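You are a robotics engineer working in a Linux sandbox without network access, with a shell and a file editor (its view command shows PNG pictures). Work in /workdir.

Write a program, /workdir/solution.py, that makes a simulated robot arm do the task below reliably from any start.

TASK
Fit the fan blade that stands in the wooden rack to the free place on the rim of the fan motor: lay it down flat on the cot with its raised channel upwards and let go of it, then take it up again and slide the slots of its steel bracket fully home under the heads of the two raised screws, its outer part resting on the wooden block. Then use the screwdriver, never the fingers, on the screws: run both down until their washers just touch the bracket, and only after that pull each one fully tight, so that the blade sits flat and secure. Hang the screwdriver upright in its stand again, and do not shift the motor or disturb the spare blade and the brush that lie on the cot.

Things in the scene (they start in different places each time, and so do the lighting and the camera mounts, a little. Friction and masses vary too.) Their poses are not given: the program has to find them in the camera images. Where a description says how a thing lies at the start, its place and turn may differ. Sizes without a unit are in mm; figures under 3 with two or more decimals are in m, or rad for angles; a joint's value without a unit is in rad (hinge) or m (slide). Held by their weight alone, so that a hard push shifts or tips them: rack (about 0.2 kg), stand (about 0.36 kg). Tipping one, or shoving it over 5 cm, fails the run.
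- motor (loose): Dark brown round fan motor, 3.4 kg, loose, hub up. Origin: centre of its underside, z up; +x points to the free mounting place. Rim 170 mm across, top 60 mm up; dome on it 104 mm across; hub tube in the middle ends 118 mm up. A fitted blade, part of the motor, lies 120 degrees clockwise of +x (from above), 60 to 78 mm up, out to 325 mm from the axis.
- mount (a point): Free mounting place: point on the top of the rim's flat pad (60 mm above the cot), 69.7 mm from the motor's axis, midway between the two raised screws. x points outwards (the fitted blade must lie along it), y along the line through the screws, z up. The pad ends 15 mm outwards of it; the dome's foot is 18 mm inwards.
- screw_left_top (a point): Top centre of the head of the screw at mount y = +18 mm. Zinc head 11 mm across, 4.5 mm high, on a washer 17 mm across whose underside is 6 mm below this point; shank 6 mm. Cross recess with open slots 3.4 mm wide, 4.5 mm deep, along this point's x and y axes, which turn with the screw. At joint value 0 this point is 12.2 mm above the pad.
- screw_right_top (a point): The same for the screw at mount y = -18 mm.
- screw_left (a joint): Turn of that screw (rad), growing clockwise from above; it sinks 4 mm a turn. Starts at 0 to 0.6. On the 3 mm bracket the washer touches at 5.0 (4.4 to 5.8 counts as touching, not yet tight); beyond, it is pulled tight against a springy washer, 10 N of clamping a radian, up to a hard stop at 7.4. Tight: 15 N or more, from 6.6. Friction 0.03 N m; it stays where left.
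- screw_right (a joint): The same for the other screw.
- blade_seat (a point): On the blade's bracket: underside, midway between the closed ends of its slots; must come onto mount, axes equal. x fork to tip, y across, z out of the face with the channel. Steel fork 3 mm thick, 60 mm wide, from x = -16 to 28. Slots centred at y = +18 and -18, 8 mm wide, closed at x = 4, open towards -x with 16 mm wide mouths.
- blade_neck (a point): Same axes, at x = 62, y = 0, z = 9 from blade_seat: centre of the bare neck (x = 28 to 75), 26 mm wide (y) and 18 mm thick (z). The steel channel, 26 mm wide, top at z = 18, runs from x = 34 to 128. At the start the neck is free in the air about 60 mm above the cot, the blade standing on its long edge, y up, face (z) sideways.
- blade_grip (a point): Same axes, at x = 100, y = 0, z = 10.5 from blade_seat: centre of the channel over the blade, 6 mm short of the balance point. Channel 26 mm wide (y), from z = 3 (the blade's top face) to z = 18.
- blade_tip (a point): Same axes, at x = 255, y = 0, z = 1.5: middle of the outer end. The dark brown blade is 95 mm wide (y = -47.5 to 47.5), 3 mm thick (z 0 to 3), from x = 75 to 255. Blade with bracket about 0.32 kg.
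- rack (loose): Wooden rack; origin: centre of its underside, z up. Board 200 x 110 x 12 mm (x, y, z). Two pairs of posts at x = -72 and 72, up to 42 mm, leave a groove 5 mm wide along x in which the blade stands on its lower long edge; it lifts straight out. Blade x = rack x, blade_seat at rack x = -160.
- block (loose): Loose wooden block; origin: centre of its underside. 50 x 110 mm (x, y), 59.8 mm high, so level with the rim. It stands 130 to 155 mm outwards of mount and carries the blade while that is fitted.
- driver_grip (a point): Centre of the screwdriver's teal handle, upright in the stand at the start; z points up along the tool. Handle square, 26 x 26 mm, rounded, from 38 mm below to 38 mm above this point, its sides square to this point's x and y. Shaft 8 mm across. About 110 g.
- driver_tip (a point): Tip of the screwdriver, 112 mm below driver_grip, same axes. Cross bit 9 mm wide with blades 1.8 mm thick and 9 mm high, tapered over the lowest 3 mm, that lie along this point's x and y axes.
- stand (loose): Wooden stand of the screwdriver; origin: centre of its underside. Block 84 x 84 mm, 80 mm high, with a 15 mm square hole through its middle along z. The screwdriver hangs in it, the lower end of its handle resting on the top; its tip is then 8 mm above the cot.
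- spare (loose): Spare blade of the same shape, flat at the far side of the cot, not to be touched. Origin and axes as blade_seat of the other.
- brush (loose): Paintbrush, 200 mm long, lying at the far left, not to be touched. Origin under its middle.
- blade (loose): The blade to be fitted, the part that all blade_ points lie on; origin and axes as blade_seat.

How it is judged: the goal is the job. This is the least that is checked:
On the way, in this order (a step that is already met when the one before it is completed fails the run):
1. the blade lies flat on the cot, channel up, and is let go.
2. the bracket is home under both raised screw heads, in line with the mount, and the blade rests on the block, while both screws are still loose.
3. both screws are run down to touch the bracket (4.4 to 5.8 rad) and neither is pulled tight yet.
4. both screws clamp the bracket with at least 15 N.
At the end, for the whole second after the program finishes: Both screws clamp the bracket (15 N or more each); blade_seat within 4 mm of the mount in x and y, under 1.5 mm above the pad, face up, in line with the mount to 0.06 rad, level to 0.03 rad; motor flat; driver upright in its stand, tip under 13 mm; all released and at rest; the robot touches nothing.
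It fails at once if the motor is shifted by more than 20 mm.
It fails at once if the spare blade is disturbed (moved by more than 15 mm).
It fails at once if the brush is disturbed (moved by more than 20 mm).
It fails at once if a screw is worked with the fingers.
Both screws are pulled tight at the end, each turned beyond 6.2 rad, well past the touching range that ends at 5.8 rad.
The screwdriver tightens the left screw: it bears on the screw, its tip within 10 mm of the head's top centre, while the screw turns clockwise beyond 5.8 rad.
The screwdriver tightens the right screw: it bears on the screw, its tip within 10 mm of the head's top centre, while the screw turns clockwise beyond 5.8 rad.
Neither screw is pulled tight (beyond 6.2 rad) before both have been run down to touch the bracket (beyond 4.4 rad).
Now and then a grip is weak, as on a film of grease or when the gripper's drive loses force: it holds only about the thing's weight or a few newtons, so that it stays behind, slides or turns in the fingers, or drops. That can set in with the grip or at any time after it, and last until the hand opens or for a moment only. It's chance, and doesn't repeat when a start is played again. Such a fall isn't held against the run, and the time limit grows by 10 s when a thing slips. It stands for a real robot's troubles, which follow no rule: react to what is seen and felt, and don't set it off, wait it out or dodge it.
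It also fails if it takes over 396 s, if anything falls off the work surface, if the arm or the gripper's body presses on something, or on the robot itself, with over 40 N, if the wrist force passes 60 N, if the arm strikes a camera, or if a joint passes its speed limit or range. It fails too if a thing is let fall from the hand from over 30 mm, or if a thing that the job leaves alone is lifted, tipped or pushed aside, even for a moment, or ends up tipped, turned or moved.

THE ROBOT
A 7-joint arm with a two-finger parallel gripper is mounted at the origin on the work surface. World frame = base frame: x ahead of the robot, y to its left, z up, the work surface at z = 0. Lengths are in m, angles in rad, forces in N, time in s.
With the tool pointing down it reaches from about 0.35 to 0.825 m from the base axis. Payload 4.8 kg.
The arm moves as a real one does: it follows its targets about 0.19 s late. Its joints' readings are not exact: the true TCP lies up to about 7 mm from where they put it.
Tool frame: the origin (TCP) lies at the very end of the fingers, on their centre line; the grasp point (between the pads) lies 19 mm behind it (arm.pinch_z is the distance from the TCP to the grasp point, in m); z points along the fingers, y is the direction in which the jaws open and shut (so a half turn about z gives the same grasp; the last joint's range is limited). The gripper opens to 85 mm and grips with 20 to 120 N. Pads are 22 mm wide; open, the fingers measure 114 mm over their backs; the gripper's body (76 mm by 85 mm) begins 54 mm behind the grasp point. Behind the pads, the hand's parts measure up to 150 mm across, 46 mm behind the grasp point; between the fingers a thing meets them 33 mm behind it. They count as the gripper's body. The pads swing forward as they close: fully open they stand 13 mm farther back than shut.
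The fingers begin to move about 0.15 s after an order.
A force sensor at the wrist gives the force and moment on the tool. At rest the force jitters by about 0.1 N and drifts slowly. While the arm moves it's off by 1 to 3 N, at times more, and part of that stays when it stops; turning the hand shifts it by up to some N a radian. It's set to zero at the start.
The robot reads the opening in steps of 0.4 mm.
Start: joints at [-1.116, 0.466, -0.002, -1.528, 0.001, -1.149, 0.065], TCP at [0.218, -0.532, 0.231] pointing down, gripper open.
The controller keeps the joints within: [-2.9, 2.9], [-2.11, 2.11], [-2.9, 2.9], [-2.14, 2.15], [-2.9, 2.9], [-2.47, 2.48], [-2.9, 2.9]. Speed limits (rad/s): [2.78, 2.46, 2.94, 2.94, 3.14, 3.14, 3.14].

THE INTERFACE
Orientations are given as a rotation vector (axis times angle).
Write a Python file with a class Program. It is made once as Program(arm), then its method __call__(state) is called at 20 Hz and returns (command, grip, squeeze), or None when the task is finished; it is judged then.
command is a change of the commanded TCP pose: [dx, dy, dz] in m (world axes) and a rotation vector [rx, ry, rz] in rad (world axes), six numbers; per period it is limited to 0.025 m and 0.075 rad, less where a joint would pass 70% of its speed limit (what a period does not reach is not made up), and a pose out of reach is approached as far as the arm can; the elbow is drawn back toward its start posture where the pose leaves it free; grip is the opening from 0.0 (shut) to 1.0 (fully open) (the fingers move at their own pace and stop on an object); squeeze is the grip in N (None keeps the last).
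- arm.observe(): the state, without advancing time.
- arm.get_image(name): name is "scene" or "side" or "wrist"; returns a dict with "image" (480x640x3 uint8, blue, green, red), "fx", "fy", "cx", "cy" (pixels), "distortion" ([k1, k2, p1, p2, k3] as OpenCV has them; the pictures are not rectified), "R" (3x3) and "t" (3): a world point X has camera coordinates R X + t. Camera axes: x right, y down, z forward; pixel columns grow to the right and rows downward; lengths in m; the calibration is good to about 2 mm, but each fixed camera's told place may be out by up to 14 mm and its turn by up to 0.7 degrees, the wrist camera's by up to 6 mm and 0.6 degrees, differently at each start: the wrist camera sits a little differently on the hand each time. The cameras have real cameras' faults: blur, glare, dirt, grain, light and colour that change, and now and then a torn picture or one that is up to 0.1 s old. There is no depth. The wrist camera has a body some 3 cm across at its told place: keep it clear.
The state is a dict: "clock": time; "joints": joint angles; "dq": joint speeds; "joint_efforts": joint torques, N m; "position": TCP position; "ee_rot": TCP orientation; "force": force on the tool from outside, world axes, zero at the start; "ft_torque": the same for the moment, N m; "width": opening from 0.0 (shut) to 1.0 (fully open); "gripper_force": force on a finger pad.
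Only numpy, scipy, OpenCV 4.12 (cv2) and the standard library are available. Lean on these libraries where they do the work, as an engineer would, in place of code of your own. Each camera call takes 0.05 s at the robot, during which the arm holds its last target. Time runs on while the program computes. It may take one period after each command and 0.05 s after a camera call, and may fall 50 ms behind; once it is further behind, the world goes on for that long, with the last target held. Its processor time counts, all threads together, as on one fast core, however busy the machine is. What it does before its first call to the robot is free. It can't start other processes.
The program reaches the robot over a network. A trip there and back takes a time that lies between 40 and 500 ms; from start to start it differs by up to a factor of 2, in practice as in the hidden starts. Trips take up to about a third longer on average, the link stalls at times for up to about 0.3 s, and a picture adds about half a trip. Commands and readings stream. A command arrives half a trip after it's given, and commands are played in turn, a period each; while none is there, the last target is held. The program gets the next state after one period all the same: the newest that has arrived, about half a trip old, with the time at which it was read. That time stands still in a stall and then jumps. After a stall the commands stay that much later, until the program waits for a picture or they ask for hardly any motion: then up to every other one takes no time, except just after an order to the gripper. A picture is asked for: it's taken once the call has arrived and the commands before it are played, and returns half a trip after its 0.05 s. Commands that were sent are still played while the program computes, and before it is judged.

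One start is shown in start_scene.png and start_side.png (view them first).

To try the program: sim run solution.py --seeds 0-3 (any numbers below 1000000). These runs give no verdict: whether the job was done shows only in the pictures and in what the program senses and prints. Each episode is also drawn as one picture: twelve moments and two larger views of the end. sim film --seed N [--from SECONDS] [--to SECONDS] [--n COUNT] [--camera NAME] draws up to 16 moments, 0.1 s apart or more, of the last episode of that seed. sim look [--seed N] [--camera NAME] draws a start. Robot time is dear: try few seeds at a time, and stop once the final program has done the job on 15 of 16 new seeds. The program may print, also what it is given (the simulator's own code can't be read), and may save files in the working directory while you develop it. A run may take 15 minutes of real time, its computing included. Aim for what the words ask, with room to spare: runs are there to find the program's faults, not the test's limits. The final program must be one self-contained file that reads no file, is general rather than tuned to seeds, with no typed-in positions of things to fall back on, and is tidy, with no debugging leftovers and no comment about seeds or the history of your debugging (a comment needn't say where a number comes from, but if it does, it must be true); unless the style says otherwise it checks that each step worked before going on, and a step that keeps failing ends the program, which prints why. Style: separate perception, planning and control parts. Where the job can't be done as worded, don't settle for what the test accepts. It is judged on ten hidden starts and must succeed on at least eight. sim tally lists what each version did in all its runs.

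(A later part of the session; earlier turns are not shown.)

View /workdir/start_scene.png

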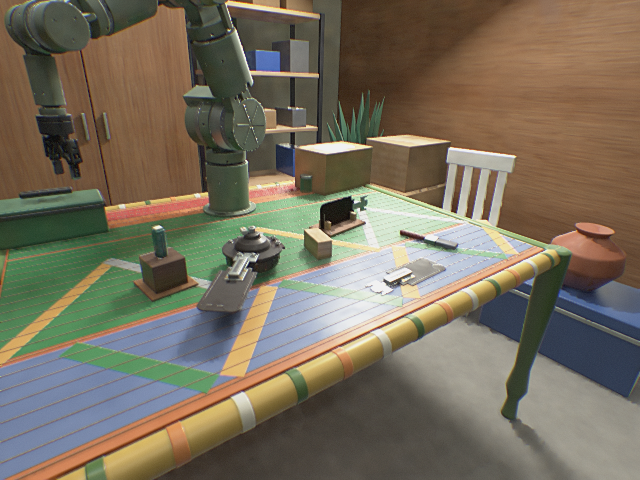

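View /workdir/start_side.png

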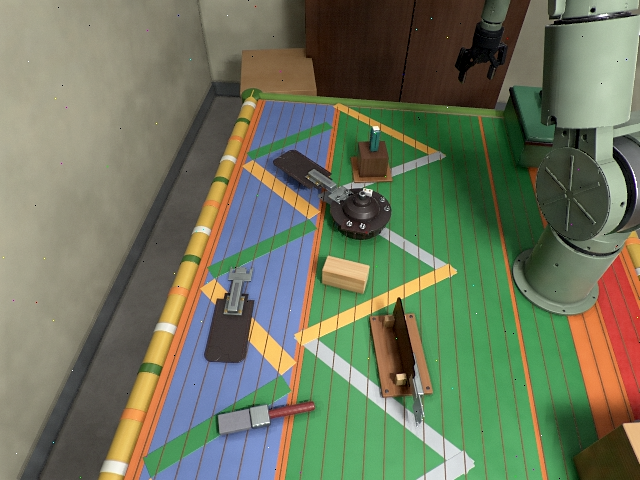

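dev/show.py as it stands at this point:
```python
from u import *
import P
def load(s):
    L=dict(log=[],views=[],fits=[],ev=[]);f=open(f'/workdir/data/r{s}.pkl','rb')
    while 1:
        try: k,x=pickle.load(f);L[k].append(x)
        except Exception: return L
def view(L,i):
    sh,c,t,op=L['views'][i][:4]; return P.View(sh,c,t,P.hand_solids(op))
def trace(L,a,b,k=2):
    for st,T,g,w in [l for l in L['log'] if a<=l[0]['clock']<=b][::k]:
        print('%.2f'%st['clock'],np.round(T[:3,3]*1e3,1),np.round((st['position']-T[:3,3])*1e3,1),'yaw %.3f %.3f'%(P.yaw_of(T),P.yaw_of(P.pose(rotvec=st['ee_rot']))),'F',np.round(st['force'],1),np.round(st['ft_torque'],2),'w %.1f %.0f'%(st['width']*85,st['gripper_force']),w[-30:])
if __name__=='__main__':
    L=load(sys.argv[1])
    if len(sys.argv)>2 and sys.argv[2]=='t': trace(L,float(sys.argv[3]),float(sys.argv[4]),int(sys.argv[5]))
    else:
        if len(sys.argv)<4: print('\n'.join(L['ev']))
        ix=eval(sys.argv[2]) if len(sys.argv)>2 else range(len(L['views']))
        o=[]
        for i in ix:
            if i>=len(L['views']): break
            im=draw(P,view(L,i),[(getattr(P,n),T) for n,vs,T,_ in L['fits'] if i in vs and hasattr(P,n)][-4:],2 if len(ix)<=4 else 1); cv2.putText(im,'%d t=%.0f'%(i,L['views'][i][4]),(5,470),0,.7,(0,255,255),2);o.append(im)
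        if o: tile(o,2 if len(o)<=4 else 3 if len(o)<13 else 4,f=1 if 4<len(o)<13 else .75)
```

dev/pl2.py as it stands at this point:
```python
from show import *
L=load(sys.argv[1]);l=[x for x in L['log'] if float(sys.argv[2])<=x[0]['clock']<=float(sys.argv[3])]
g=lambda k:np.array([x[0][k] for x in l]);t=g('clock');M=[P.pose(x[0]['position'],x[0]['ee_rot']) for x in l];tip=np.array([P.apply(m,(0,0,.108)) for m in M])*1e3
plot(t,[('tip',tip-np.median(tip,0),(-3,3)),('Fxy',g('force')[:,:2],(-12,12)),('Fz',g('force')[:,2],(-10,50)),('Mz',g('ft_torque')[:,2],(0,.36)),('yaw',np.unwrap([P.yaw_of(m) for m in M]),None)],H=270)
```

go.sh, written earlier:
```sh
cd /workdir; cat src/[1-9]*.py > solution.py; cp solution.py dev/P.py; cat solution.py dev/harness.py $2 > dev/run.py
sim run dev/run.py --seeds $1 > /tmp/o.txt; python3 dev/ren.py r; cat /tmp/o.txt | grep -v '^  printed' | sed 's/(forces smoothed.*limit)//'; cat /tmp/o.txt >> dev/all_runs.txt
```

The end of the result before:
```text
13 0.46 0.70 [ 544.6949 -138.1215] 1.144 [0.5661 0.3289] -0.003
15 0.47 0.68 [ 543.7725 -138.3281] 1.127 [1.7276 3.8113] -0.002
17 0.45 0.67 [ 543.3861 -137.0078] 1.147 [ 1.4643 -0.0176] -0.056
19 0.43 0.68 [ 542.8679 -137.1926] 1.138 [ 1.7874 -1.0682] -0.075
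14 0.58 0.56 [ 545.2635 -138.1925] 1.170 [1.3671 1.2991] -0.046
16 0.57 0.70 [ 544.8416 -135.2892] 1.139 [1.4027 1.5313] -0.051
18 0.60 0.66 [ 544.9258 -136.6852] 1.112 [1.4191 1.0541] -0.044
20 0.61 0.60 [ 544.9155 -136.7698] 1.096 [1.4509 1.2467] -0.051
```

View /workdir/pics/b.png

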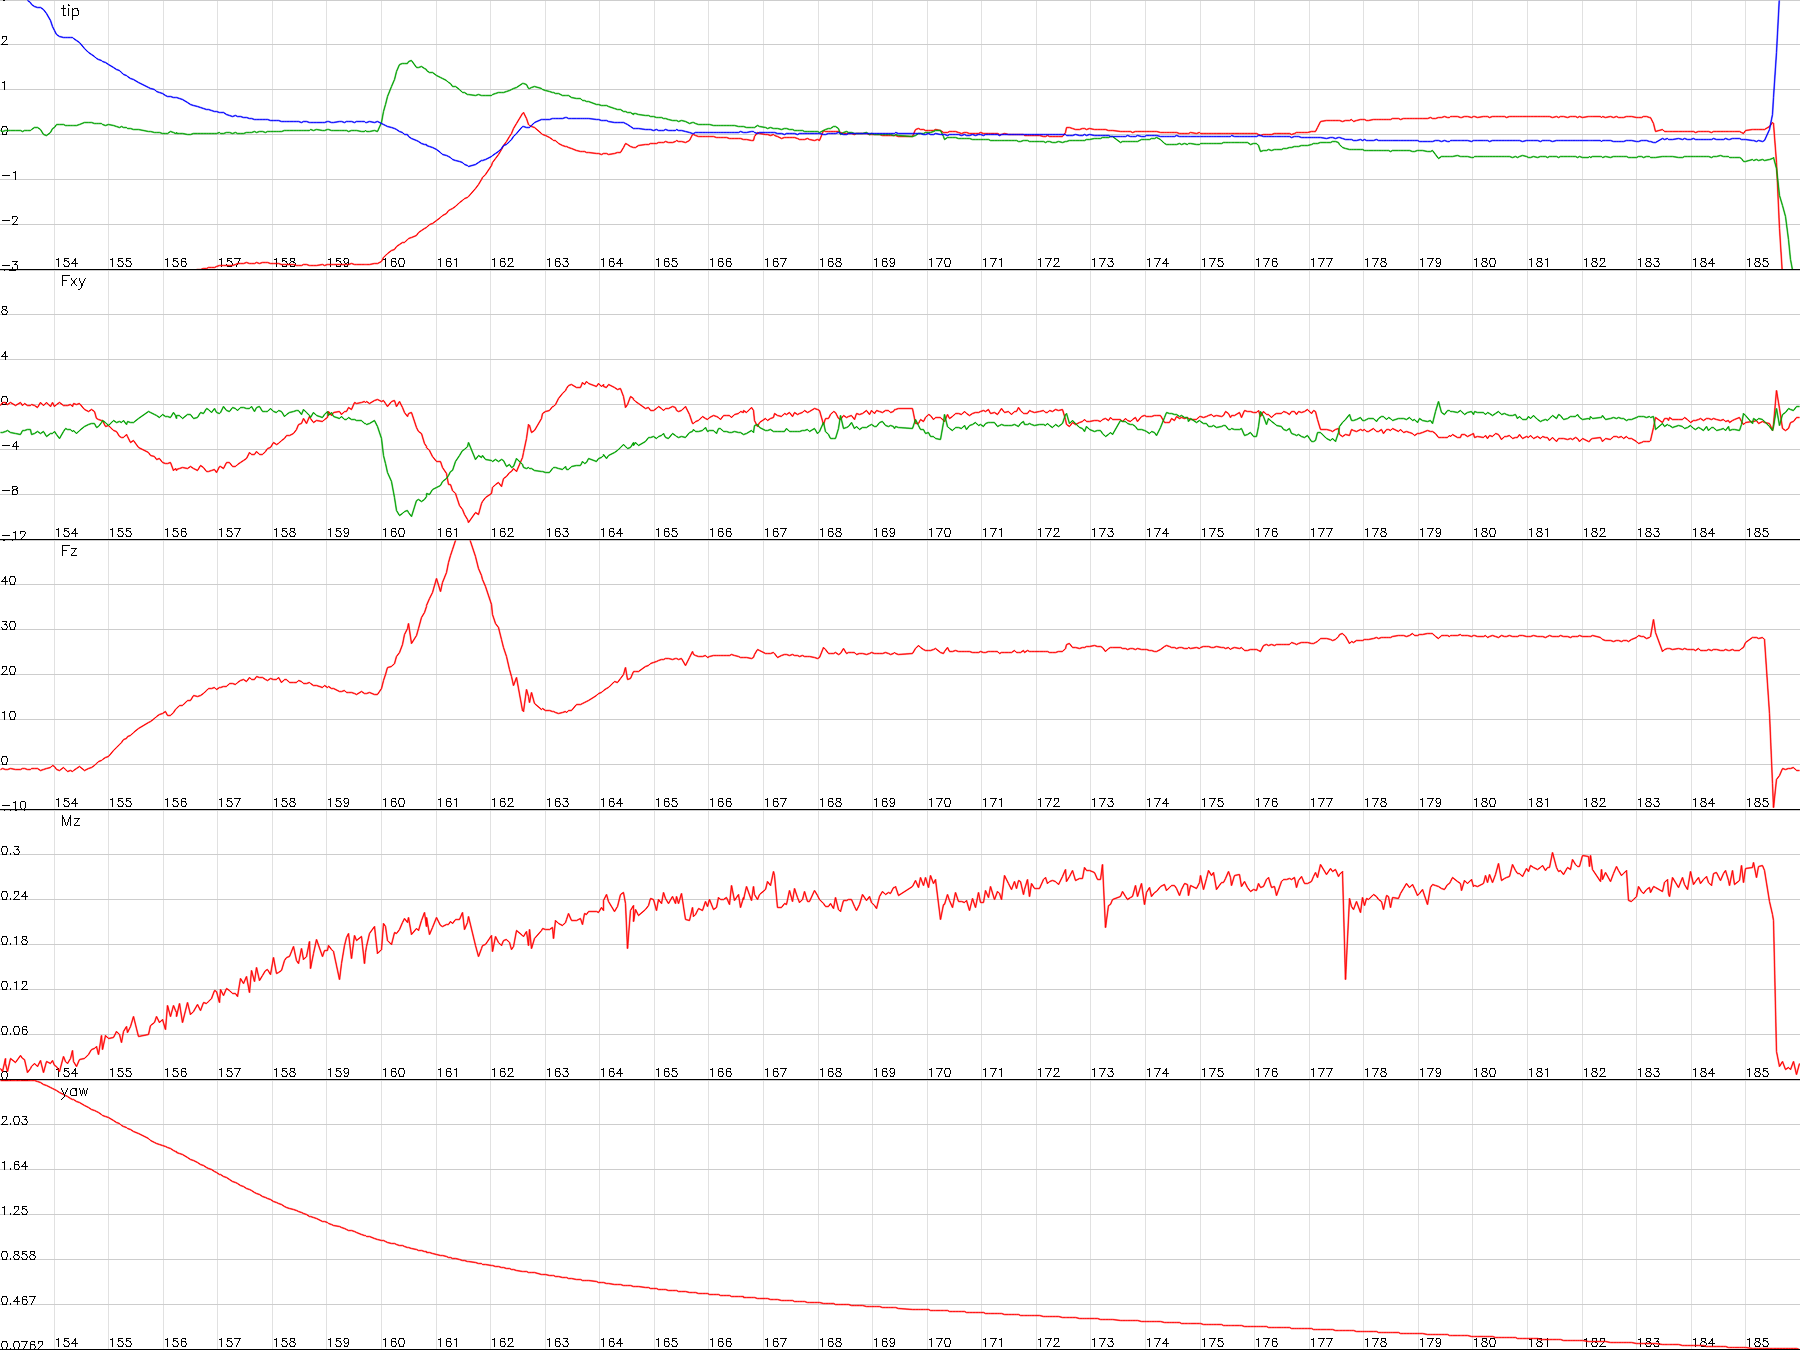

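```bash
cd /workdir/dev; cat > al.py <<'E'
from show import *
np.set_printoptions(precision=1)
M2=P.motor_shape().arc((0,0,62),52)
for nm in sys.argv[1:]:
  L=load(nm);o=[]
  mo=[T for n,vs,T,_ in L['fits'] if n=='MOTOR'][-1];B=mo@P.MOUNT_ON_MOTOR
  for i in sorted({vs[0] for n,vs,T,_ in L['fits'] if n=='cross'}):
    v=view(L,i);f=P.refine(M2,[v],mo,[.003,.003,.0001,.0001,.0001,.015],12,(.0,0,.07));b=P.refine(P.BLADE,[v],B,[.003,.003,.0001,.0001,.0001,.02],12);B=b.pose;mo=f.pose
    d=P.inv(f.pose@P.MOUNT_ON_MOTOR)@b.pose;print(nm,i,'t%.0f yaw %.1f %.2f %.2f'%(L['views'][i][4],P.yaw_of(v.tool),f.support,b.support),f.pose[:2,3]*1e3,'%.3f'%P.yaw_of(f.pose),'blade',B[:2,3]*1e3,'%.3f'%P.yaw_of(B),'rel',d[:2,3]*1e3,'%.3f'%P.yaw_of(d))
    o.append(draw(P,v,[(M2,f.pose),(P.BLADE,B)],1))
tile(o[:9],3)
E
python3 al.py b3 c0 d0;  cp ../pics/a.png ../pics/b.png; python3 pl2.py d0 116 140
```

View /workdir/pics/b.png

View /workdir/pics/a.png

```text
b3 9 t76 yaw -1.7 0.64 0.73 [ 503.4 -167.9] 1.444 blade [511.2 -98.1] 1.448 rel [0.7 1.2] 0.004
b3 13 t96 yaw 1.4 0.60 0.67 [ 503.1 -167.2] 1.444 blade [511. -98.] 1.447 rel [0.1 1. ] 0.003
b3 14 t129 yaw -2.8 0.61 0.66 [ 503.3 -166.8] 1.462 blade [510.7 -97.3] 1.439 rel [0.4 0.3] -0.023
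b3 15 t135 yaw 2.0 0.43 0.66 [ 502.  -165.9] 1.466 blade [510.1 -96.9] 1.440 rel [-0.  -0.7] -0.026
b3 16 t147 yaw 1.1 0.52 0.70 [ 502.7 -166.8] 1.462 blade [509.2 -96.3] 1.436 rel [1.2 1.3] -0.026
b3 17 t150 yaw 2.6 0.57 0.68 [ 502.2 -166.3] 1.459 blade [509.7 -96.8] 1.438 rel [0.3 0.4] -0.021
b3 18 t184 yaw -2.1 0.65 0.52 [ 503.7 -166.4] 1.462 blade [510.1 -96. ] 1.435 rel [1.2 1.4] -0.027
b3 19 t189 yaw 2.0 0.44 0.67 [ 501.9 -165.8] 1.470 blade [509.9 -96.9] 1.439 rel [-0.2 -0.9] -0.031
b3 20 t217 yaw 0.1 0.59 0.63 [ 503.3 -165.4] 1.438 blade [511.3 -94.7] 1.407 rel [1.6 1.6] -0.031
b3 21 t220 yaw 2.4 0.47 0.68 [ 502.7 -167.1] 1.440 blade [512.2 -96.3] 1.413 rel [ 1.9 -0. ] -0.028
b3 22 t242 yaw 1.7 0.50 0.64 [ 502.2 -163.3] 1.460 blade [514.3 -94.5] 1.372 rel [ 0.2 -4.3] -0.088
b3 23 t244 yaw 1.2 0.42 0.67 [ 502.3 -163. ] 1.473 blade [513.4 -94.4] 1.367 rel [-0.2 -4.3] -0.106
c0 9 t78 yaw -2.0 0.51 0.58 [ 544.9 -137.8] 1.139 blade [574.3 -73.7] 1.140 rel [ 1. -0.] 0.001
c0 13 t109 yaw 2.3 0.45 0.70 [ 544.9 -138.6] 1.139 blade [573.3 -74.2] 1.140 rel [0.8 1. ] 0.001
c0 14 t139 yaw -2.5 0.57 0.56 [ 547.8 -137. ] 1.122 blade [576. -73.] 1.144 rel [0.3 2.2] 0.022
c0 15 t145 yaw 2.3 0.50 0.73 [ 545.6 -136.7] 1.124 blade [574.9 -72.6] 1.144 rel [0.9 1.2] 0.020
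c0 16 t174 yaw -2.5 0.59 0.66 [ 548.6 -134.8] 1.125 blade [576.6 -70.7] 1.142 rel [0.4 2.3] 0.017
c0 17 t180 yaw 2.5 0.53 0.66 [ 547.4 -135.5] 1.122 blade [576.4 -71.3] 1.146 rel [0.9 1.6] 0.025
c0 18 t201 yaw -0.3 0.57 0.65 [ 547.5 -132. ] 1.144 blade [575.3 -67.4] 1.158 rel [0.7 1.3] 0.014
c0 19 t205 yaw 2.5 0.51 0.72 [ 546.6 -133.4] 1.144 blade [574.6 -69. ] 1.160 rel [0.7 1.1] 0.016
c0 20 t226 yaw -0.3 0.54 0.65 [ 546.7 -131.3] 1.171 blade [573.5 -65.4] 1.182 rel [1.5 0.9] 0.012
d0 9 t78 yaw -2.0 0.51 0.60 [ 545.  -137.6] 1.138 blade [574.2 -73.5] 1.139 rel [0.8 0.2] 0.001
d0 13 t110 yaw 2.3 0.49 0.70 [ 545.  -138.1] 1.144 blade [573.4 -74.1] 1.140 rel [0.5 0.6] -0.003
d0 14 t139 yaw -2.6 0.57 0.56 [ 546.  -137.9] 1.166 blade [571.7 -72.3] 1.125 rel [0.9 2.1] -0.041
d0 15 t145 yaw 2.4 0.47 0.68 [ 544.2 -138. ] 1.172 blade [570.8 -72.2] 1.124 rel [1.5 1. ] -0.049
d0 16 t187 yaw 0.1 0.57 0.70 [ 544.4 -135.4] 1.142 blade [573.1 -70.2] 1.088 rel [1.7 1. ] -0.054
d0 17 t191 yaw 2.4 0.45 0.67 [ 543.8 -137. ] 1.149 blade [572.5 -72.1] 1.091 rel [1.3 0.3] -0.058
d0 18 t218 yaw -1.9 0.60 0.66 [ 545.  -136.3] 1.110 blade [575.3 -72.5] 1.067 rel [1.1 1.1] -0.043
d0 19 t223 yaw 2.3 0.46 0.68 [ 543.5 -137.2] 1.098 blade [573.7 -72.8] 1.063 rel [1.5 2.4] -0.034
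d0 20 t241 yaw -2.0 0.61 0.60 [ 544.9 -136.5] 1.095 blade [576.1 -72.9] 1.044 rel [1.2 1.3] -0.051
```

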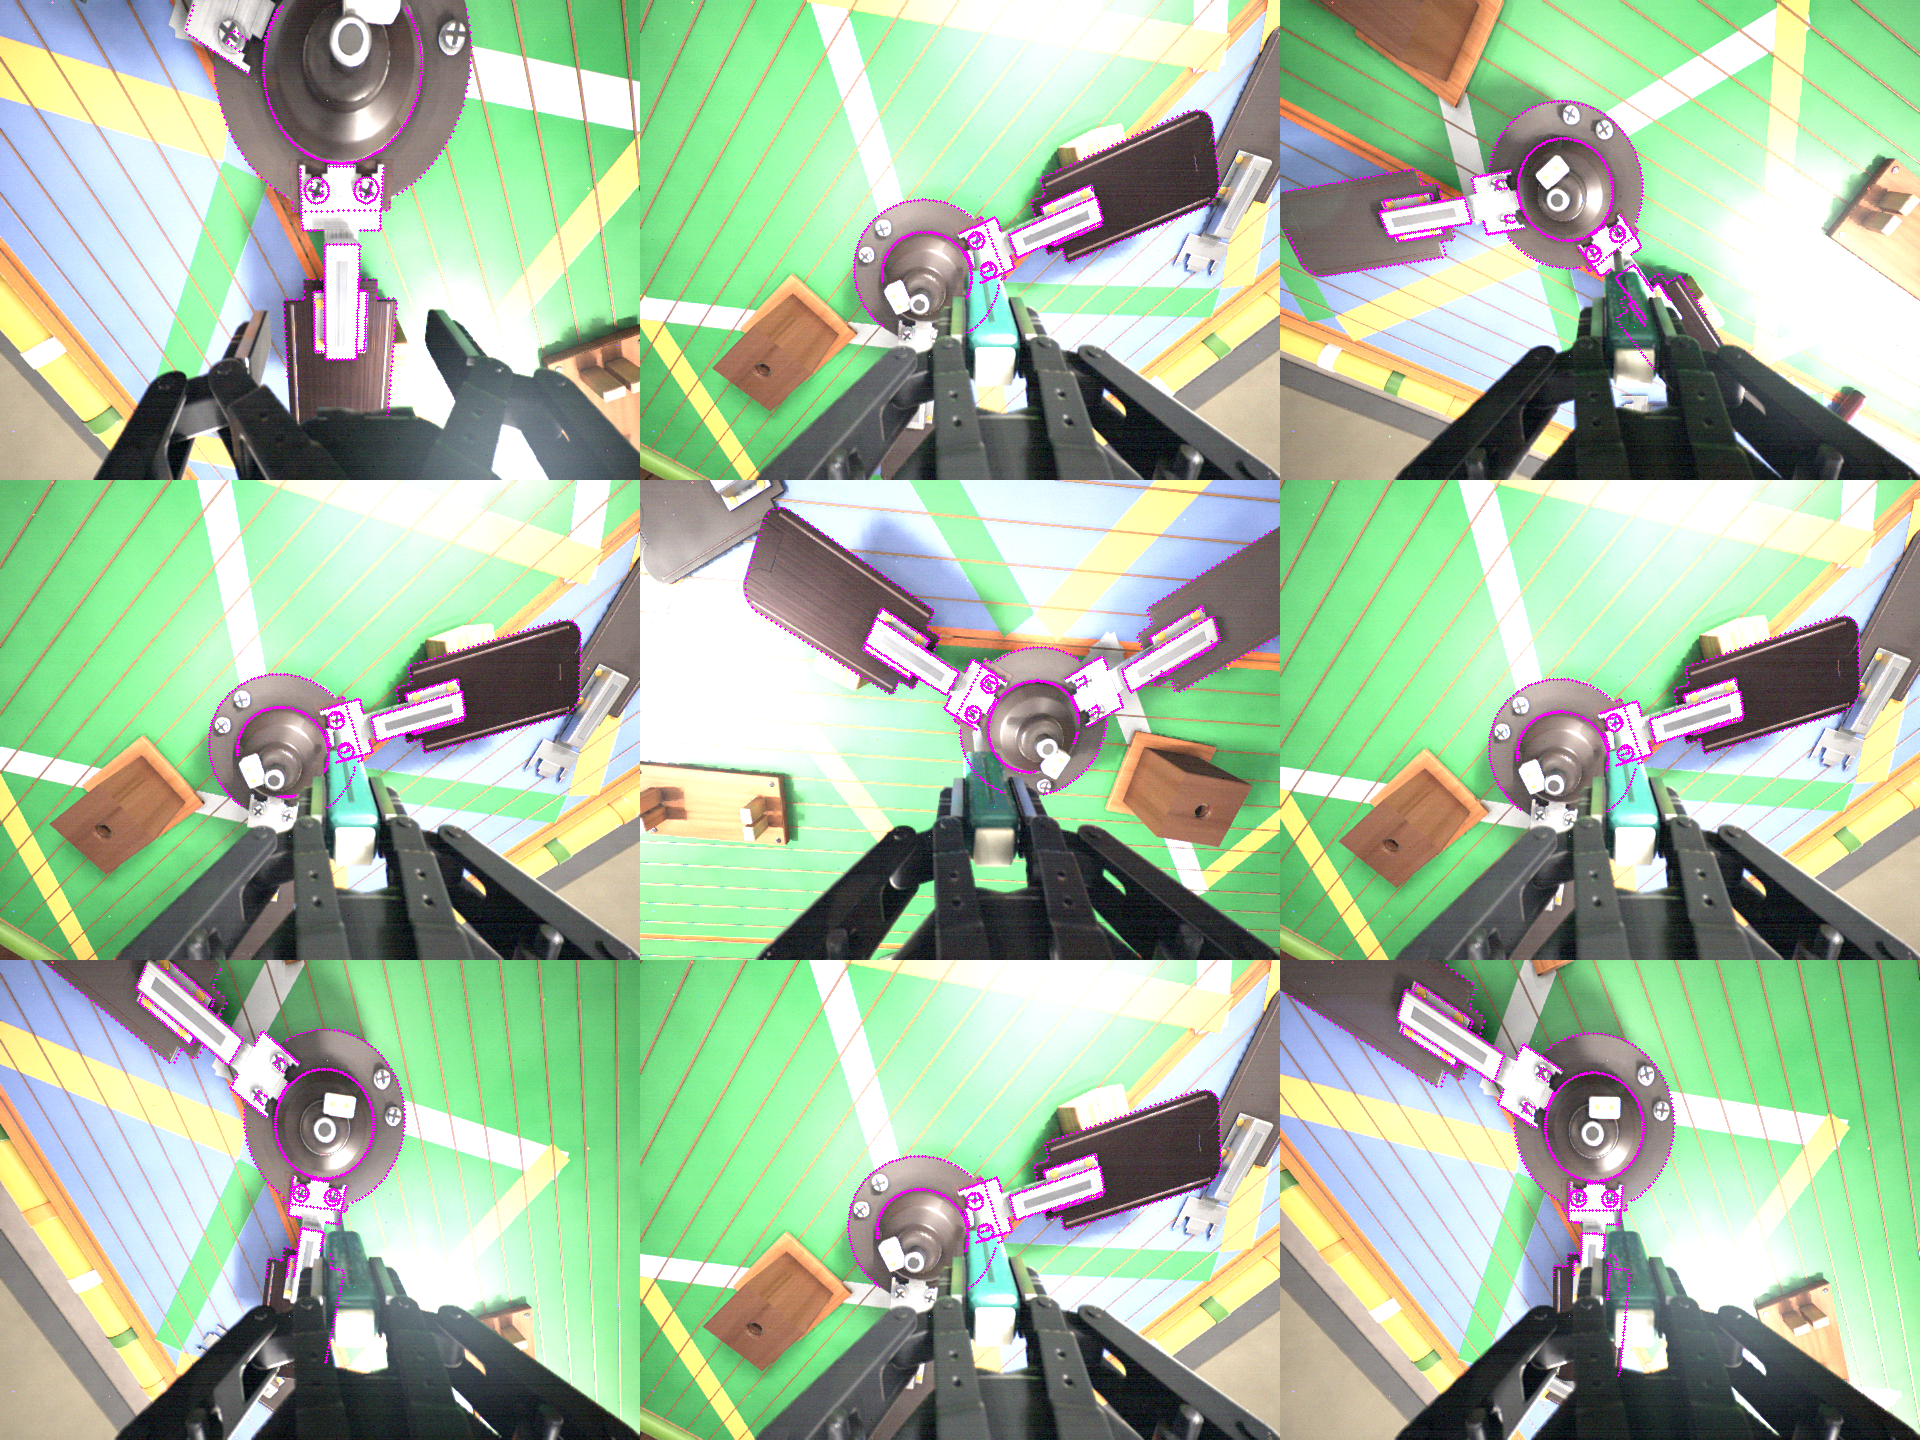

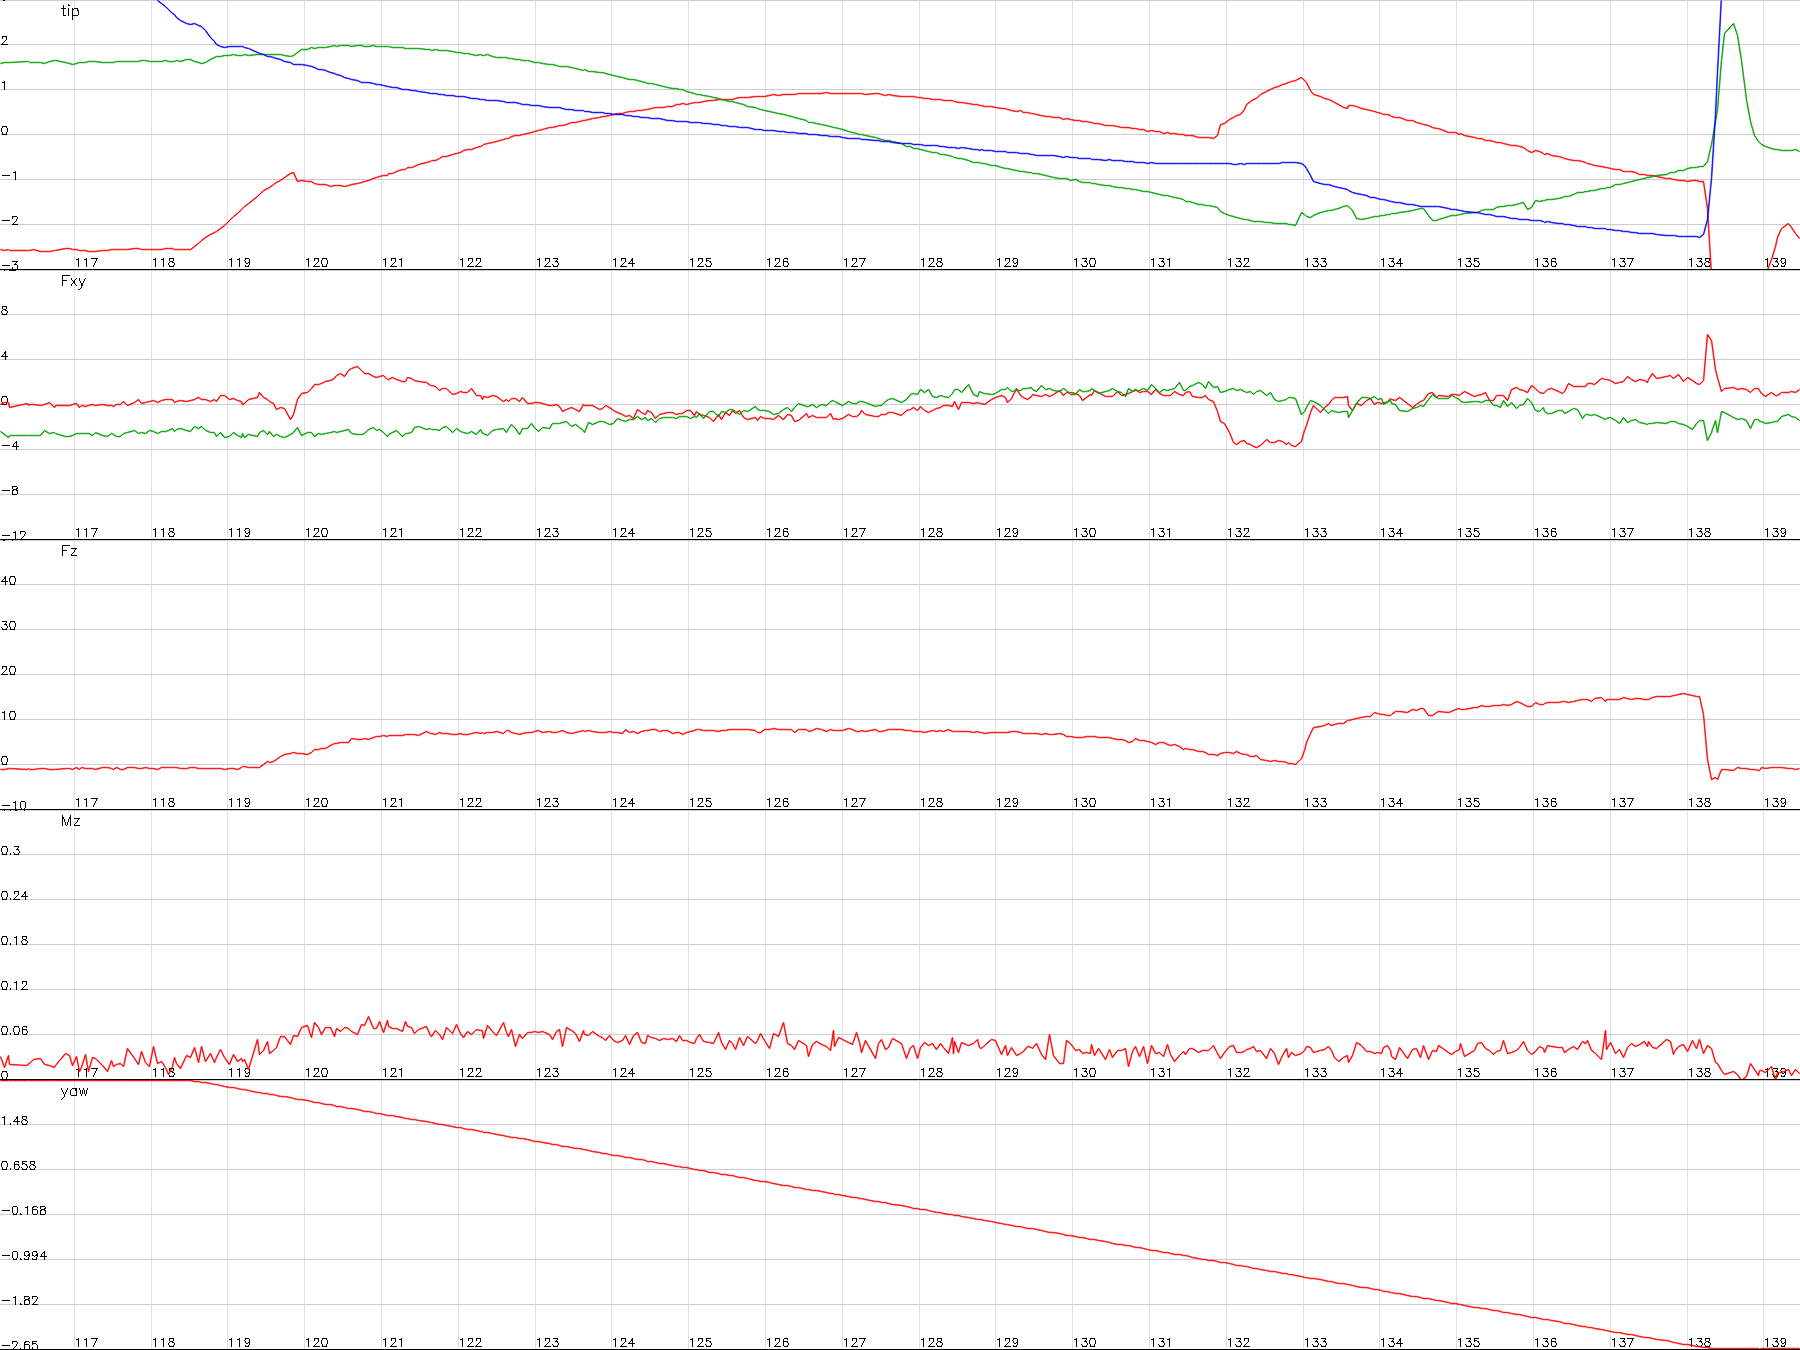

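```bash
cd /workdir && cat src/1_geom.py src/2_shapes.py src/3_percep.py
```

```bash
cd /workdir && cat src/4_plan.py src/5_ctrl.py
```

```bash
cd /workdir && cat src/6_job.py; cat dev/go.sh dev/harness.py; cat dev/x6.py
```

```text
"""Fit a fan blade to its motor and screw it down.

The file has five parts: geometry, shapes of the things, perception, planning and
control. The job itself is a generator that yields one motion command per period.
Poses are 4x4 matrices; lengths are in metres unless marked as millimetres.
"""
from collections import deque, namedtuple

import cv2
import numpy as np
from scipy import fft, ndimage
from scipy.spatial.transform import Rotation

cv2.setNumThreads(1)

# ------------------------------------------------------------------ geometry

PERIOD = 0.05
MM = 1e-3
EX, EY, EZ = np.eye(3)


def pose(position=(0, 0, 0), rotvec=(0, 0, 0)):
    T = np.eye(4)
    T[:3, :3] = cv2.Rodrigues(np.asarray(rotvec, float))[0]
    T[:3, 3] = position
    return T


def shift(x=0.0, y=0.0, z=0.0):
    return pose((x, y, z))


def turn(axis, angle):
    return pose(rotvec=np.multiply(axis, angle))


def inv(T):
    return np.linalg.inv(T)


def apply(T, points):
    return np.asarray(points) @ T[:3, :3].T + T[:3, 3]


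def origin(T):
    return T[:3, 3].copy()


def rotvec_of(T):
    return Rotation.from_matrix(T[:3, :3]).as_rotvec()


def yaw_of(T):
    return np.arctan2(T[1, 0], T[0, 0])


def wrap(angle, period=2 * np.pi):
    return (angle + period / 2) % period - period / 2


def unit(v):
    return v / np.maximum(np.linalg.norm(v, axis=-1, keepdims=True), 1e-12)


def levelled(T):
    """The pose with its tilt taken out."""
    return pose(origin(T), yaw_of(T) * EZ)


def tilt_of(T):
    return np.arccos(np.clip(T[2, 2], -1, 1))


def pointing_down(position, yaw):
    """Tool pose with the fingers down and the camera side towards `yaw`."""
    return pose(position, yaw * EZ) @ turn(EX, np.pi)


# -------------------------------------------------------------------- shapes

class Shape:
    """Edges of a rigid thing as sample points, and the boxes that can hide them.

    The building methods take millimetres.
    """

    def __init__(self, spacing=4.0):
        self.spacing = spacing
        self.points = np.empty((0, 3))
        self.tangents = np.empty((0, 3))
        self.radii = np.empty(0)            # round bars: axis to outline, signed
        self.depths = np.empty((0, 3))      # plates: mid-plane to face; tangent x depth points outwards
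        self.solids = np.empty((0, 2, 3))

    def _add(self, points, tangents, radius=0.0, depth=(0, 0, 0)):
        self.points = np.vstack([self.points, points * MM])
        self.tangents = np.vstack([self.tangents, np.broadcast_to(tangents, points.shape)])
        self.radii = np.r_[self.radii, np.broadcast_to(radius, len(points)) * MM]
        self.depths = np.vstack([self.depths, np.broadcast_to(depth, points.shape) * MM])
        return self

    def line(self, a, b, radius=0.0, plate=0.0):
        """An edge; `plate` is the thickness of a plate to its left (negative: right)."""
        a, b = np.array(a, float), np.array(b, float)
        n = max(1, round(np.linalg.norm(b - a) / self.spacing))
        return self._add(a + np.outer((np.arange(n) + 0.5) / n, b - a), unit(b - a), radius, plate / 2 * EZ)

    def rod(self, a, b, radius):
        return self.line(a, b, radius).line(a, b, -radius)

    def path(self, corners, z, plate=0.0):
        for a, b in zip(corners, corners[1:]):
            self.line((*a, z), (*b, z), plate=plate)
        return self

    def rectangle(self, x0, x1, y0, y1, z, plate=0.0):
        return self.path([(x0, y0), (x1, y0), (x1, y1), (x0, y1), (x0, y0)], z, plate)

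    def arc(self, centre, radius, start=0.0, end=2 * np.pi, plate=0.0):
        n = max(4, round((end - start) * radius / self.spacing))
        a = start + (end - start) * (np.arange(n) + 0.5) / n
        return self._add(centre + radius * np.c_[np.cos(a), np.sin(a), 0 * a],
                         np.c_[-np.sin(a), np.cos(a), 0 * a], depth=plate / 2 * EZ)

    def solid(self, x0, x1, y0, y1, z0, z1):
        box = np.sort([[x0, y0, z0], [x1, y1, z1]], axis=0) * MM
        self.solids = np.concatenate([self.solids, [box]])
        return self

    def box(self, x0, x1, y0, y1, z0, z1):
        for x in (x0, x1):
            for y in (y0, y1):
                self.line((x, y, z0), (x, y, z1))
        self.rectangle(x0, x1, y0, y1, z0).rectangle(x0, x1, y0, y1, z1)
        return self.solid(x0, x1, y0, y1, z0, z1)

    def attach(self, other, T, solid=True):
        """Add another shape; its boxes can follow only through quarter turns."""
        self._add(apply(T, other.points) / MM, other.tangents @ T[:3, :3].T, other.radii / MM,
                  other.depths @ T[:3, :3].T / MM)
        if solid:
            self.solids = np.concatenate([self.solids, np.sort(apply(T, other.solids), axis=1)])
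        return self

    def seen_from(self, eye):
        """The sample points, those of bars and plates moved out to their outline."""
        rays = eye - self.points
        sides = np.sign((rays * self.depths).sum(1) * (rays * np.cross(self.tangents, self.depths)).sum(1))
        return self.points + self.radii[:, None] * unit(np.cross(self.tangents, rays)) - sides[:, None] * self.depths


def blade_shape():
    s = Shape(5.0).path([(255, -27.5), (255, 27.5)], 1.5, 3)
    s.arc((235, 27.5, 1.5), 20, 0, np.pi / 2, 3).arc((235, -27.5, 1.5), 20, -np.pi / 2, 0, 3)
    for k in (1, -1):
        s.path([(68, 14 * k), (68, 30 * k), (85, 30 * k), (85, 47.5 * k), (235, 47.5 * k)], 1.5, -3 * k)
    s.spacing = 2.5
    for k in (1, -1):
        s.path([(-16, 30 * k), (28, 30 * k), (28, 14 * k)], 1.5, -3 * k)
        s.path([(-7, 22 * k), (4, 22 * k), (4, 14 * k), (-7, 14 * k)], 1.5, 3 * k)
        s.path([(76, 15 * k), (76, 22 * k), (131, 22 * k), (131, 15 * k)], 4)
    s.path([(-16, 10), (-16, -10)], 1.5, 3)
    s.rectangle(34, 128, -13, 13, 18)
    return s.solid(34, 128, -13, 13, 0, 18).solid(85, 240, -47.5, 47.5, 0, 3)


def motor_shape():
    s = Shape().arc((0, 0, 60), 85, 0.5, 3.75).arc((0, 0, 60), 85, -1.65, -0.5)
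    s.path([(77, -37), (85, -37), (85, 37), (77, 37)], 60)
    s.spacing = 1.5
    for y in (-18, 18):
        s.arc((69.7, y, 66.8), 8.5, plate=1.5)
    s.attach(BLADE, turn(EZ, -2 * np.pi / 3) @ MOUNT_ON_MOTOR, solid=False)
    return s.solid(-32, 32, -32, 32, 60, 90).solid(-35, 12, -12, 25, 90, 118)


def driver_shape():
    """A box with rounded edges, a dark stripe down each side, a pale cap, and the shaft."""
    s = Shape(1.5).rectangle(-8.8, 8.8, -8.8, 8.8, 39.4, 2.2)
    for k in range(4):
        side = turn(EZ, k * np.pi / 2)
        for y, z in ((-1.3, -24.5), (1.3, 26.5)):
            s.attach(Shape(6.0).line((13.2, y, -24.5), (13.2, y, 26.5)), side)
            s.attach(Shape(0.2).line((13.2, -0.5, z), (13.2, 0.5, z)), side)
    s.spacing = 0.7
    corners = [(7, 7), (7, -7), (-7, -7), (-7, 7)]
    for x, y in corners:
        for z in (-32, 32):
            s.rod((x, y, z), (y, -x, z), 6)
    s.spacing = 3.0
    for x, y in corners:
        s.rod((x, y, -32), (x, y, 32), 6)
    s.rod((0, 0, -42), (0, 0, -102), 4)
    s.solid(-13, 13, -7, 7, -32, 32).solid(-7, 7, -13, 13, -32, 32)
    return s.solid(-10.5, 10.5, -10.5, 10.5, -35.5, 35.5).solid(-9, 9, -9, 9, -37, 41)


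def fingers_shape():
    """Outline of the two pads when the hand is fully open, in the tool frame."""
    s = Shape(1.0)
    for k in (1, -1):
        inner, outer, tip = 43.1 * k, 50.3 * k, -13.4
        s.line((11, inner + k, tip), (11, outer - k, tip))
        s.line((9, inner, tip), (-9, inner, tip))
        s.line((-11, inner, tip - 3), (-11, inner, tip - 30))
        s.line((11, outer, tip - 2), (11, outer, tip - 10))
    return s


def hand_solids(opening):
    """Boxes round the gripper's parts in the tool frame, for an opening of 0 to 1."""
    gap, tip = 42.5 * opening, -fingertip_setback(opening) / MM
    s = Shape().solid(-38, 38, -45, 45, -170, -100)
    for k in (1, -1):
        s.solid(-12.5, 12.5, (gap - 1) * k, (gap + 9) * k, tip - 40, tip + 1)
        s.solid(-9, 9, gap * k, (gap + 16) * k, tip - 40, tip - 2)
        s.solid(-21, 21, gap * k, (gap + 35) * k, tip - 65, tip - 38)
        s.solid(-21, 21, min(gap, 14) * k, 72 * k, -130, tip - 58)
    return s.solids


def fingertip_setback(opening):
    """How far behind the TCP the fingers end: the pads swing on 57 mm links."""
    return (56.8 - np.sqrt(57.15 ** 2 - (42.5 * opening - 5.6) ** 2)) * MM


MOUNT_ON_MOTOR = shift(0.0697, 0, 0.060)
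BLADE_IN_RACK = shift(-0.160, 0.0015, 0.0595) @ turn(EX, np.pi / 2)
FULL_OPENING = 0.085
DRIVER_IN_STAND = shift(z=0.118)
TIP_ON_DRIVER = shift(z=-0.112)

BLADE = blade_shape()
MOTOR = motor_shape()
RACK = Shape().rectangle(-100, 100, -55, 55, 6, 12).solid(-100, 100, -55, 55, 0, 12)
LOADED_RACK = Shape().attach(RACK, np.eye(4)).attach(BLADE, BLADE_IN_RACK)
BLOCK = Shape().box(-25, 25, -55, 55, 0, 59.8)
STAND = Shape().box(-42, 42, -42, 42, 8, 80).rectangle(-60, 60, -60, 60, 8)
DRIVER = driver_shape()
HUNG_DRIVER = driver_shape().solid(-42, 42, -42, 42, -118, -38)
FINGERS = fingers_shape()


# ---------------------------------------------------------------- perception

Fit = namedtuple("Fit", "pose support")
TRIALS = np.vstack([np.zeros(6), np.random.default_rng(0).normal(size=(1500, 6))])


def hidden(eye, points, solids):
    """Which points have one of the boxes between them and the eye."""
    if not len(solids):
        return np.zeros(len(points), bool)
    walls = solids + np.array([[0.3 * MM], [-0.3 * MM]]) - eye
    t = walls[None] / (points - eye + 1e-12)[:, None, None]
    enter, leave = t.min(2).max(2), t.max(2).min(2)
    return ((enter < leave) & (enter < 1) & (leave > 0)).any(1)


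class View:
    """A wrist picture with the poses of the camera and the hand that took it."""

    def __init__(self, shot, camera, tool, hand):
        self.focal = np.array([shot["fx"], shot["fy"]])
        self.centre = np.array([shot["cx"], shot["cy"]])
        raw = shot["image"]
        median = cv2.medianBlur(raw, 3)
        self.image = np.where(cv2.absdiff(raw, median) > 70, median, raw).astype(np.float32)
        if np.any(shot["distortion"]):
            K = np.array([[shot["fx"], 0, shot["cx"]], [0, shot["fy"], shot["cy"]], [0, 0, 1]])
            self.image = cv2.undistort(self.image, K, np.asarray(shot["distortion"]))
        self.camera, self.tool, self.hand = camera, tool, hand

    def project(self, points):
        p = apply(inv(self.camera), points)
        return p[..., :2] / np.maximum(p[..., 2:], 1e-3) * self.focal + self.centre

    def sample(self, pixels):
        return cv2.remap(self.image, pixels.astype(np.float32), None, cv2.INTER_CUBIC,
                         borderMode=cv2.BORDER_REPLICATE)

    def sees(self, points):
        """Which points are inside the picture and not behind the hand."""
        uv = self.project(points)
        inside = ((uv > 4) & (uv < np.array(self.image.shape[1::-1]) - 5)).all(1)
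        to_tool = inv(self.tool)
        return inside & ~hidden(origin(to_tool @ self.camera), apply(to_tool, points), self.hand)

    def edges_of(self, shape, T):
        """The shape's visible edge points and tangents, in its own frame."""
        eye = origin(inv(T) @ self.camera)
        points = shape.seen_from(eye)
        keep = self.sees(apply(T, points)) & ~hidden(eye, points, shape.solids)
        return points[keep], shape.tangents[keep]

    def edge_peaks(self, pixels, normals, reach):
        """Offsets and strengths (0 to 1) of the colour steps along each normal."""
        steps = np.arange(-reach - 4, reach + 4.1, 0.5)
        line = pixels[:, None] + steps[:, None] * normals[:, None]
        along = (normals[:, ::-1] * [1, -1])[:, None]
        colour = np.mean([self.sample(line + k * along) for k in (-1.5, -0.5, 0.5, 1.5)], axis=0)
        sharp, broad = (blur * np.linalg.norm(ndimage.gaussian_filter1d(colour, blur, axis=1, order=1), axis=2)
                        for blur in (1.2, 3.5))
        before, here, after = sharp[:, 7:-9], sharp[:, 8:-8], sharp[:, 9:-7]
        peak = (here > before) & (here >= after)
        vertex = peak * 0.25 * (after - before) / np.maximum(2 * here - before - after, 1e-6)
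        power = peak * here * broad[:, 8:-8]        # thin lines and grain fade at the broad scale
        faint = (1.2 + 0.035 * colour.mean((1, 2))) ** 2 + 0.12 * power.max(1)
        return steps[8:-8] + vertex, 1.12 * power / (power + faint[:, None])


def best_step(J, strengths, scatter):
    """The pose step that brings the most edge points onto a colour step, by trial."""
    closeness = ndimage.gaussian_filter1d(ndimage.maximum_filter1d(strengths, 5, axis=1), 1.5, axis=1)
    closeness = np.pad(closeness, ((0, 0), (1, 1)))
    size = closeness.shape[1]

    def best_of(trials, count=1):
        columns = np.round(2 * trials @ J.T + size // 2).astype(int).clip(0, size - 1)
        scores = closeness[np.arange(len(J)), columns].mean(1) - 0.003 * (trials ** 2).sum(1)
        return trials[np.argsort(-scores)[:count]]

    def scanned(step):
        for axis in 2 * list(range(6)):
            trials = np.tile(step, (42, 1))
            trials[1:, axis] = scatter * np.linspace(-2.5, 2.5, 41)
            step, = best_of(trials)
        return step

    return best_of(np.array([scanned(step) for step in best_of(scatter * TRIALS, 3)]))[0]


def refine(shape, views, guess, spread, reach=8.0, pivot=(0, 0, 0)):
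    """Pull a shape's edges onto the edges in the pictures.

    `spread` is the uncertainty of the guess: three shifts and three turns about
    `pivot`, in the shape's own axes. `reach` is the search distance in pixels.
    The support is the share of the visible edges that the pictures confirm.
    """
    def placed(x):
        return guess @ pose(pivot + x[:3], x[3:]) @ pose(np.negative(pivot))

    spread, x, support = np.asarray(spread, float), np.zeros(6), 0.0
    for search, scatter, width in ((reach, 1.0, 2.0), (reach / 2, 0.3, 1.5), (3, 0, 1.0), (3, 0, 0.8)):
        rows, peaks = [], []
        T = placed(x * spread)
        for view in views:
            points, tangents = view.edges_of(shape, T)
            if len(points) < 8:
                continue
            uv = view.project(apply(T, points))
            normals = unit(view.project(apply(T, points + MM * tangents)) - uv)[:, ::-1] * [1, -1]
            moved = [view.project(apply(placed((x + d) * spread), points)) for d in 0.01 * np.eye(6)]
            rows.append(((moved - uv) * normals).sum(2).T / 0.01)
            peaks.append(view.edge_peaks(uv, normals, max(3, np.ceil(search))))
        if not rows:
            return Fit(guess, 0.0)
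        J, (offsets, strengths) = np.vstack(rows), np.concatenate(peaks, axis=1)
        each, step = np.arange(len(J)), np.zeros(6)
        if scatter:
            some = slice(None, None, 1 + len(J) // 300)
            step = best_step(J[some], strengths[some], scatter)
        for _ in range(5):
            votes = strengths * np.exp(-0.5 * ((offsets - (J @ step)[:, None]) / width) ** 2)
            best = votes.argmax(1)
            weighted = J.T * votes[each, best]
            step = np.linalg.solve(weighted @ J + 4 * np.eye(6), weighted @ offsets[each, best] - 4 * x)
        x, support = x + step, votes[each, best].mean()
    return Fit(placed(x * spread), support)


def track_held_driver(view, guess):
    """The screwdriver in the hand: taken to be where it was, unless it has plainly moved."""
    best = refine(DRIVER, [view], guess, [0.0001, 0.0002, 0.00005, 0.002, 0.0005, 0.02], 3)
    for scale in (0.2, 1.0, 3.0):
        spread = [0.002 * scale, 0.0002, 0.004 * scale, 0.002, 0.06 * scale, 0.02]
        fit = refine(DRIVER, [view], guess, spread, 4 + 12 * scale, (0, 0, 0.013))
        moved = np.linalg.norm(origin(fit.pose @ TIP_ON_DRIVER) - origin(best.pose @ TIP_ON_DRIVER))
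        if fit.support > best.support + 0.08 and moved > 1.2 * MM:
            best = fit
    return best


def read_cross(view, top):
    """Pose of a screw head near `top`, from its four bright posts round the dark cross.

    The turn is found only up to quarter turns: the one nearest to `top` is given.
    """
    cell = 0.15
    x, y = np.meshgrid(*2 * [np.arange(-58, 59) * cell])
    patch = view.sample(view.project(apply(top, np.dstack([x, y, 0 * x]) * MM))).mean(2)
    z = (x + 1j * y)[22:-22, 22:-22]
    disc = (np.abs(z) < 5.4).astype(np.float32)
    angles, scores = np.linspace(-np.pi / 4, np.pi / 4, 48, endpoint=False), []
    for angle in angles:
        w = z * np.exp(-1j * angle)
        posts = np.tanh((np.minimum(np.abs(w.real), np.abs(w.imag)) - 1.6) / 0.6).astype(np.float32)
        scores.append(cv2.matchTemplate(patch, posts, cv2.TM_CCOEFF_NORMED, mask=disc))
    scores = np.nan_to_num(scores, posinf=0, neginf=0)
    k, row, column = np.unravel_index(scores.argmax(), scores.shape)
    return Fit(top @ pose(np.array([column - 22, row - 22, 0]) * cell * MM, angles[k] * EZ), scores.max())


class Survey:
    """Finds upright things anywhere in the arm's work area from a few overviews."""

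    CELL = 0.004
    CORNER = np.array([0.0, -0.64])
    SIZE = (256, 320)

    def __init__(self, views):
        self.views = views
        self.spectra = {}

    def _spectrum(self, height):
        """Transform of the edge directions (as doubled angles) in a level plane."""
        if height not in self.spectra:
            xy = np.moveaxis(np.indices(2 * np.array(self.SIZE)), 0, 2) * self.CELL / 2 + self.CORNER
            grid = np.dstack([xy, np.full(xy.shape[:2], height)])
            total, count = np.zeros(self.SIZE, np.complex64), np.zeros(self.SIZE, np.float32)
            for view in self.views:
                plan = cv2.pyrDown(np.log(view.sample(view.project(grid)).clip(0) + 15))
                g = cv2.Sobel(plan, -1, 0, 1) + 1j * cv2.Sobel(plan, -1, 1, 0)
                doubled = (g * g).sum(2)
                coarse = grid[4::8, 4::8]
                seen = view.sees(coarse.reshape(-1, 3)).reshape(coarse.shape[:2]).repeat(4, 0).repeat(4, 1)
                total += seen * doubled / (np.abs(doubled) + 1.0)
                count += seen
            self.spectra[height] = fft.fft2(total / np.maximum(count, 1))
        return self.spectra[height]

    def candidates(self, shape, rest, count):
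        """Best places and turns for a shape that rests in the pose `rest`."""
        points, tangents = apply(rest, shape.points), shape.tangents @ rest[:3, :3].T
        level = np.abs(tangents[:, 2]) < 0.3
        middle = np.r_[points[:, :2].mean(0), 0]
        xy = (points[level] - middle) @ [1, 1j, 0] / self.CELL
        normals = tangents[level] @ [1j, -1, 0]
        heights = np.round(points[level, 2], 2)
        yaws = np.linspace(-np.pi, np.pi, 90, endpoint=False)
        scores = []
        for spin in np.exp(1j * yaws):
            product = 0
            for height in np.unique(heights):
                cells, template = np.round(xy[heights == height] * spin), np.zeros(self.SIZE, np.complex64)
                np.add.at(template, (cells.real.astype(int), cells.imag.astype(int)),
                          (normals[heights == height] * spin) ** 2)
                product = product + self._spectrum(height) * fft.fft2(template).conj()
            scores.append(fft.ifft2(product).real)
        best, which = np.max(scores, axis=0), np.argmax(scores, axis=0)
        tops = np.argwhere(best == ndimage.maximum_filter(best, 5))
        tops = tops[np.argsort(-best[tuple(tops.T)])[:count]]
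        return [pose(np.r_[top * self.CELL + self.CORNER, 0], yaws[which[tuple(top)]] * EZ) @ pose(-middle) @ rest
                for top in tops]

    def _discounted(self, shape, fit):
        """A thing that is mostly out of sight counts for less."""
        seen = np.any([view.sees(apply(fit.pose, shape.points)) for view in self.views], axis=0)
        return Fit(fit.pose, fit.support * min(1.0, seen.mean() / 0.85))

    def rank(self, shape, guesses):
        """Fits from the guesses, best first."""
        fits = []
        for guess in guesses:
            spread = np.abs(np.array([[0.01, 0.01, 0.003], [0.003, 0.003, 0.1]]) @ np.abs(guess[:3, :3]))
            fit = refine(shape, self.views, guess, spread.ravel(), 6, shape.points.mean(0))
            fits.append(self._discounted(shape, fit))
        return sorted(fits, key=lambda fit: -fit.support)

    def find(self, shape, rest=np.eye(4), count=3):
        return self.rank(shape, self.candidates(shape, rest, count))

    def find_fallen(self, shape, rests, earlier):
        """Fits of a dropped thing, also leaning on others, leaving out what `earlier` showed."""
        fits, middle = [], shape.points.mean(0)
        for rest in rests:
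            for guess in self.candidates(shape, rest, 4):
                fit = refine(shape, self.views, guess, [0.005, 0.005, 0.01, 0.15, 0.1, 0.04], 14, middle)
                fit = refine(shape, self.views, fit.pose, [0.003, 0.003, 0.005, 0.08, 0.05, 0.02], 8, middle)
                sunken = apply(fit.pose, shape.points)[:, 2].min() < -0.008
                if not sunken and refine(shape, earlier.views, fit.pose, [0.002] * 6, 4).support < 0.75 * fit.support:
                    fits.append(self._discounted(shape, fit))
        return fits

    def find_loaded_rack(self):
        boards = self.candidates(RACK, np.eye(4), 8)
        return self.rank(LOADED_RACK, [T @ turn(EZ, a) for T in boards for a in (0, np.pi)])


class WristCamera:
    """Takes pictures, and finds its true place on the hand from the fingers it sees."""

    def __init__(self, arm):
        self.arm = arm
        state = arm.observe()
        self.told_mount = inv(pose(state["position"], state["ee_rot"])) @ self._told(arm.get_image("wrist"))
        self.mount = self.told_mount

    @staticmethod
    def _told(shot):
        return inv(pose(shot["t"], rotvec_of(np.asarray(shot["R"]))))

    def shoot(self):
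        return self.arm.get_image("wrist")

    def view(self, shot, opening):
        tool = self._told(shot) @ inv(self.told_mount)
        return View(shot, tool @ self.mount, tool, hand_solids(opening))

    def calibrate(self, shots):
        """Correct the mount from pictures of the fully open hand; returns the support."""
        views = [View(shot, self.told_mount, np.eye(4), []) for shot in shots]
        fit = max((refine(FINGERS, views, shift(x), [0.004] * 3 + [0.003, 0.003, 0.006], 10)
                   for x in (-0.004, 0, 0.004)), key=lambda fit: fit.support)
        self.mount = inv(fit.pose) @ self.told_mount
        return fit.support
```

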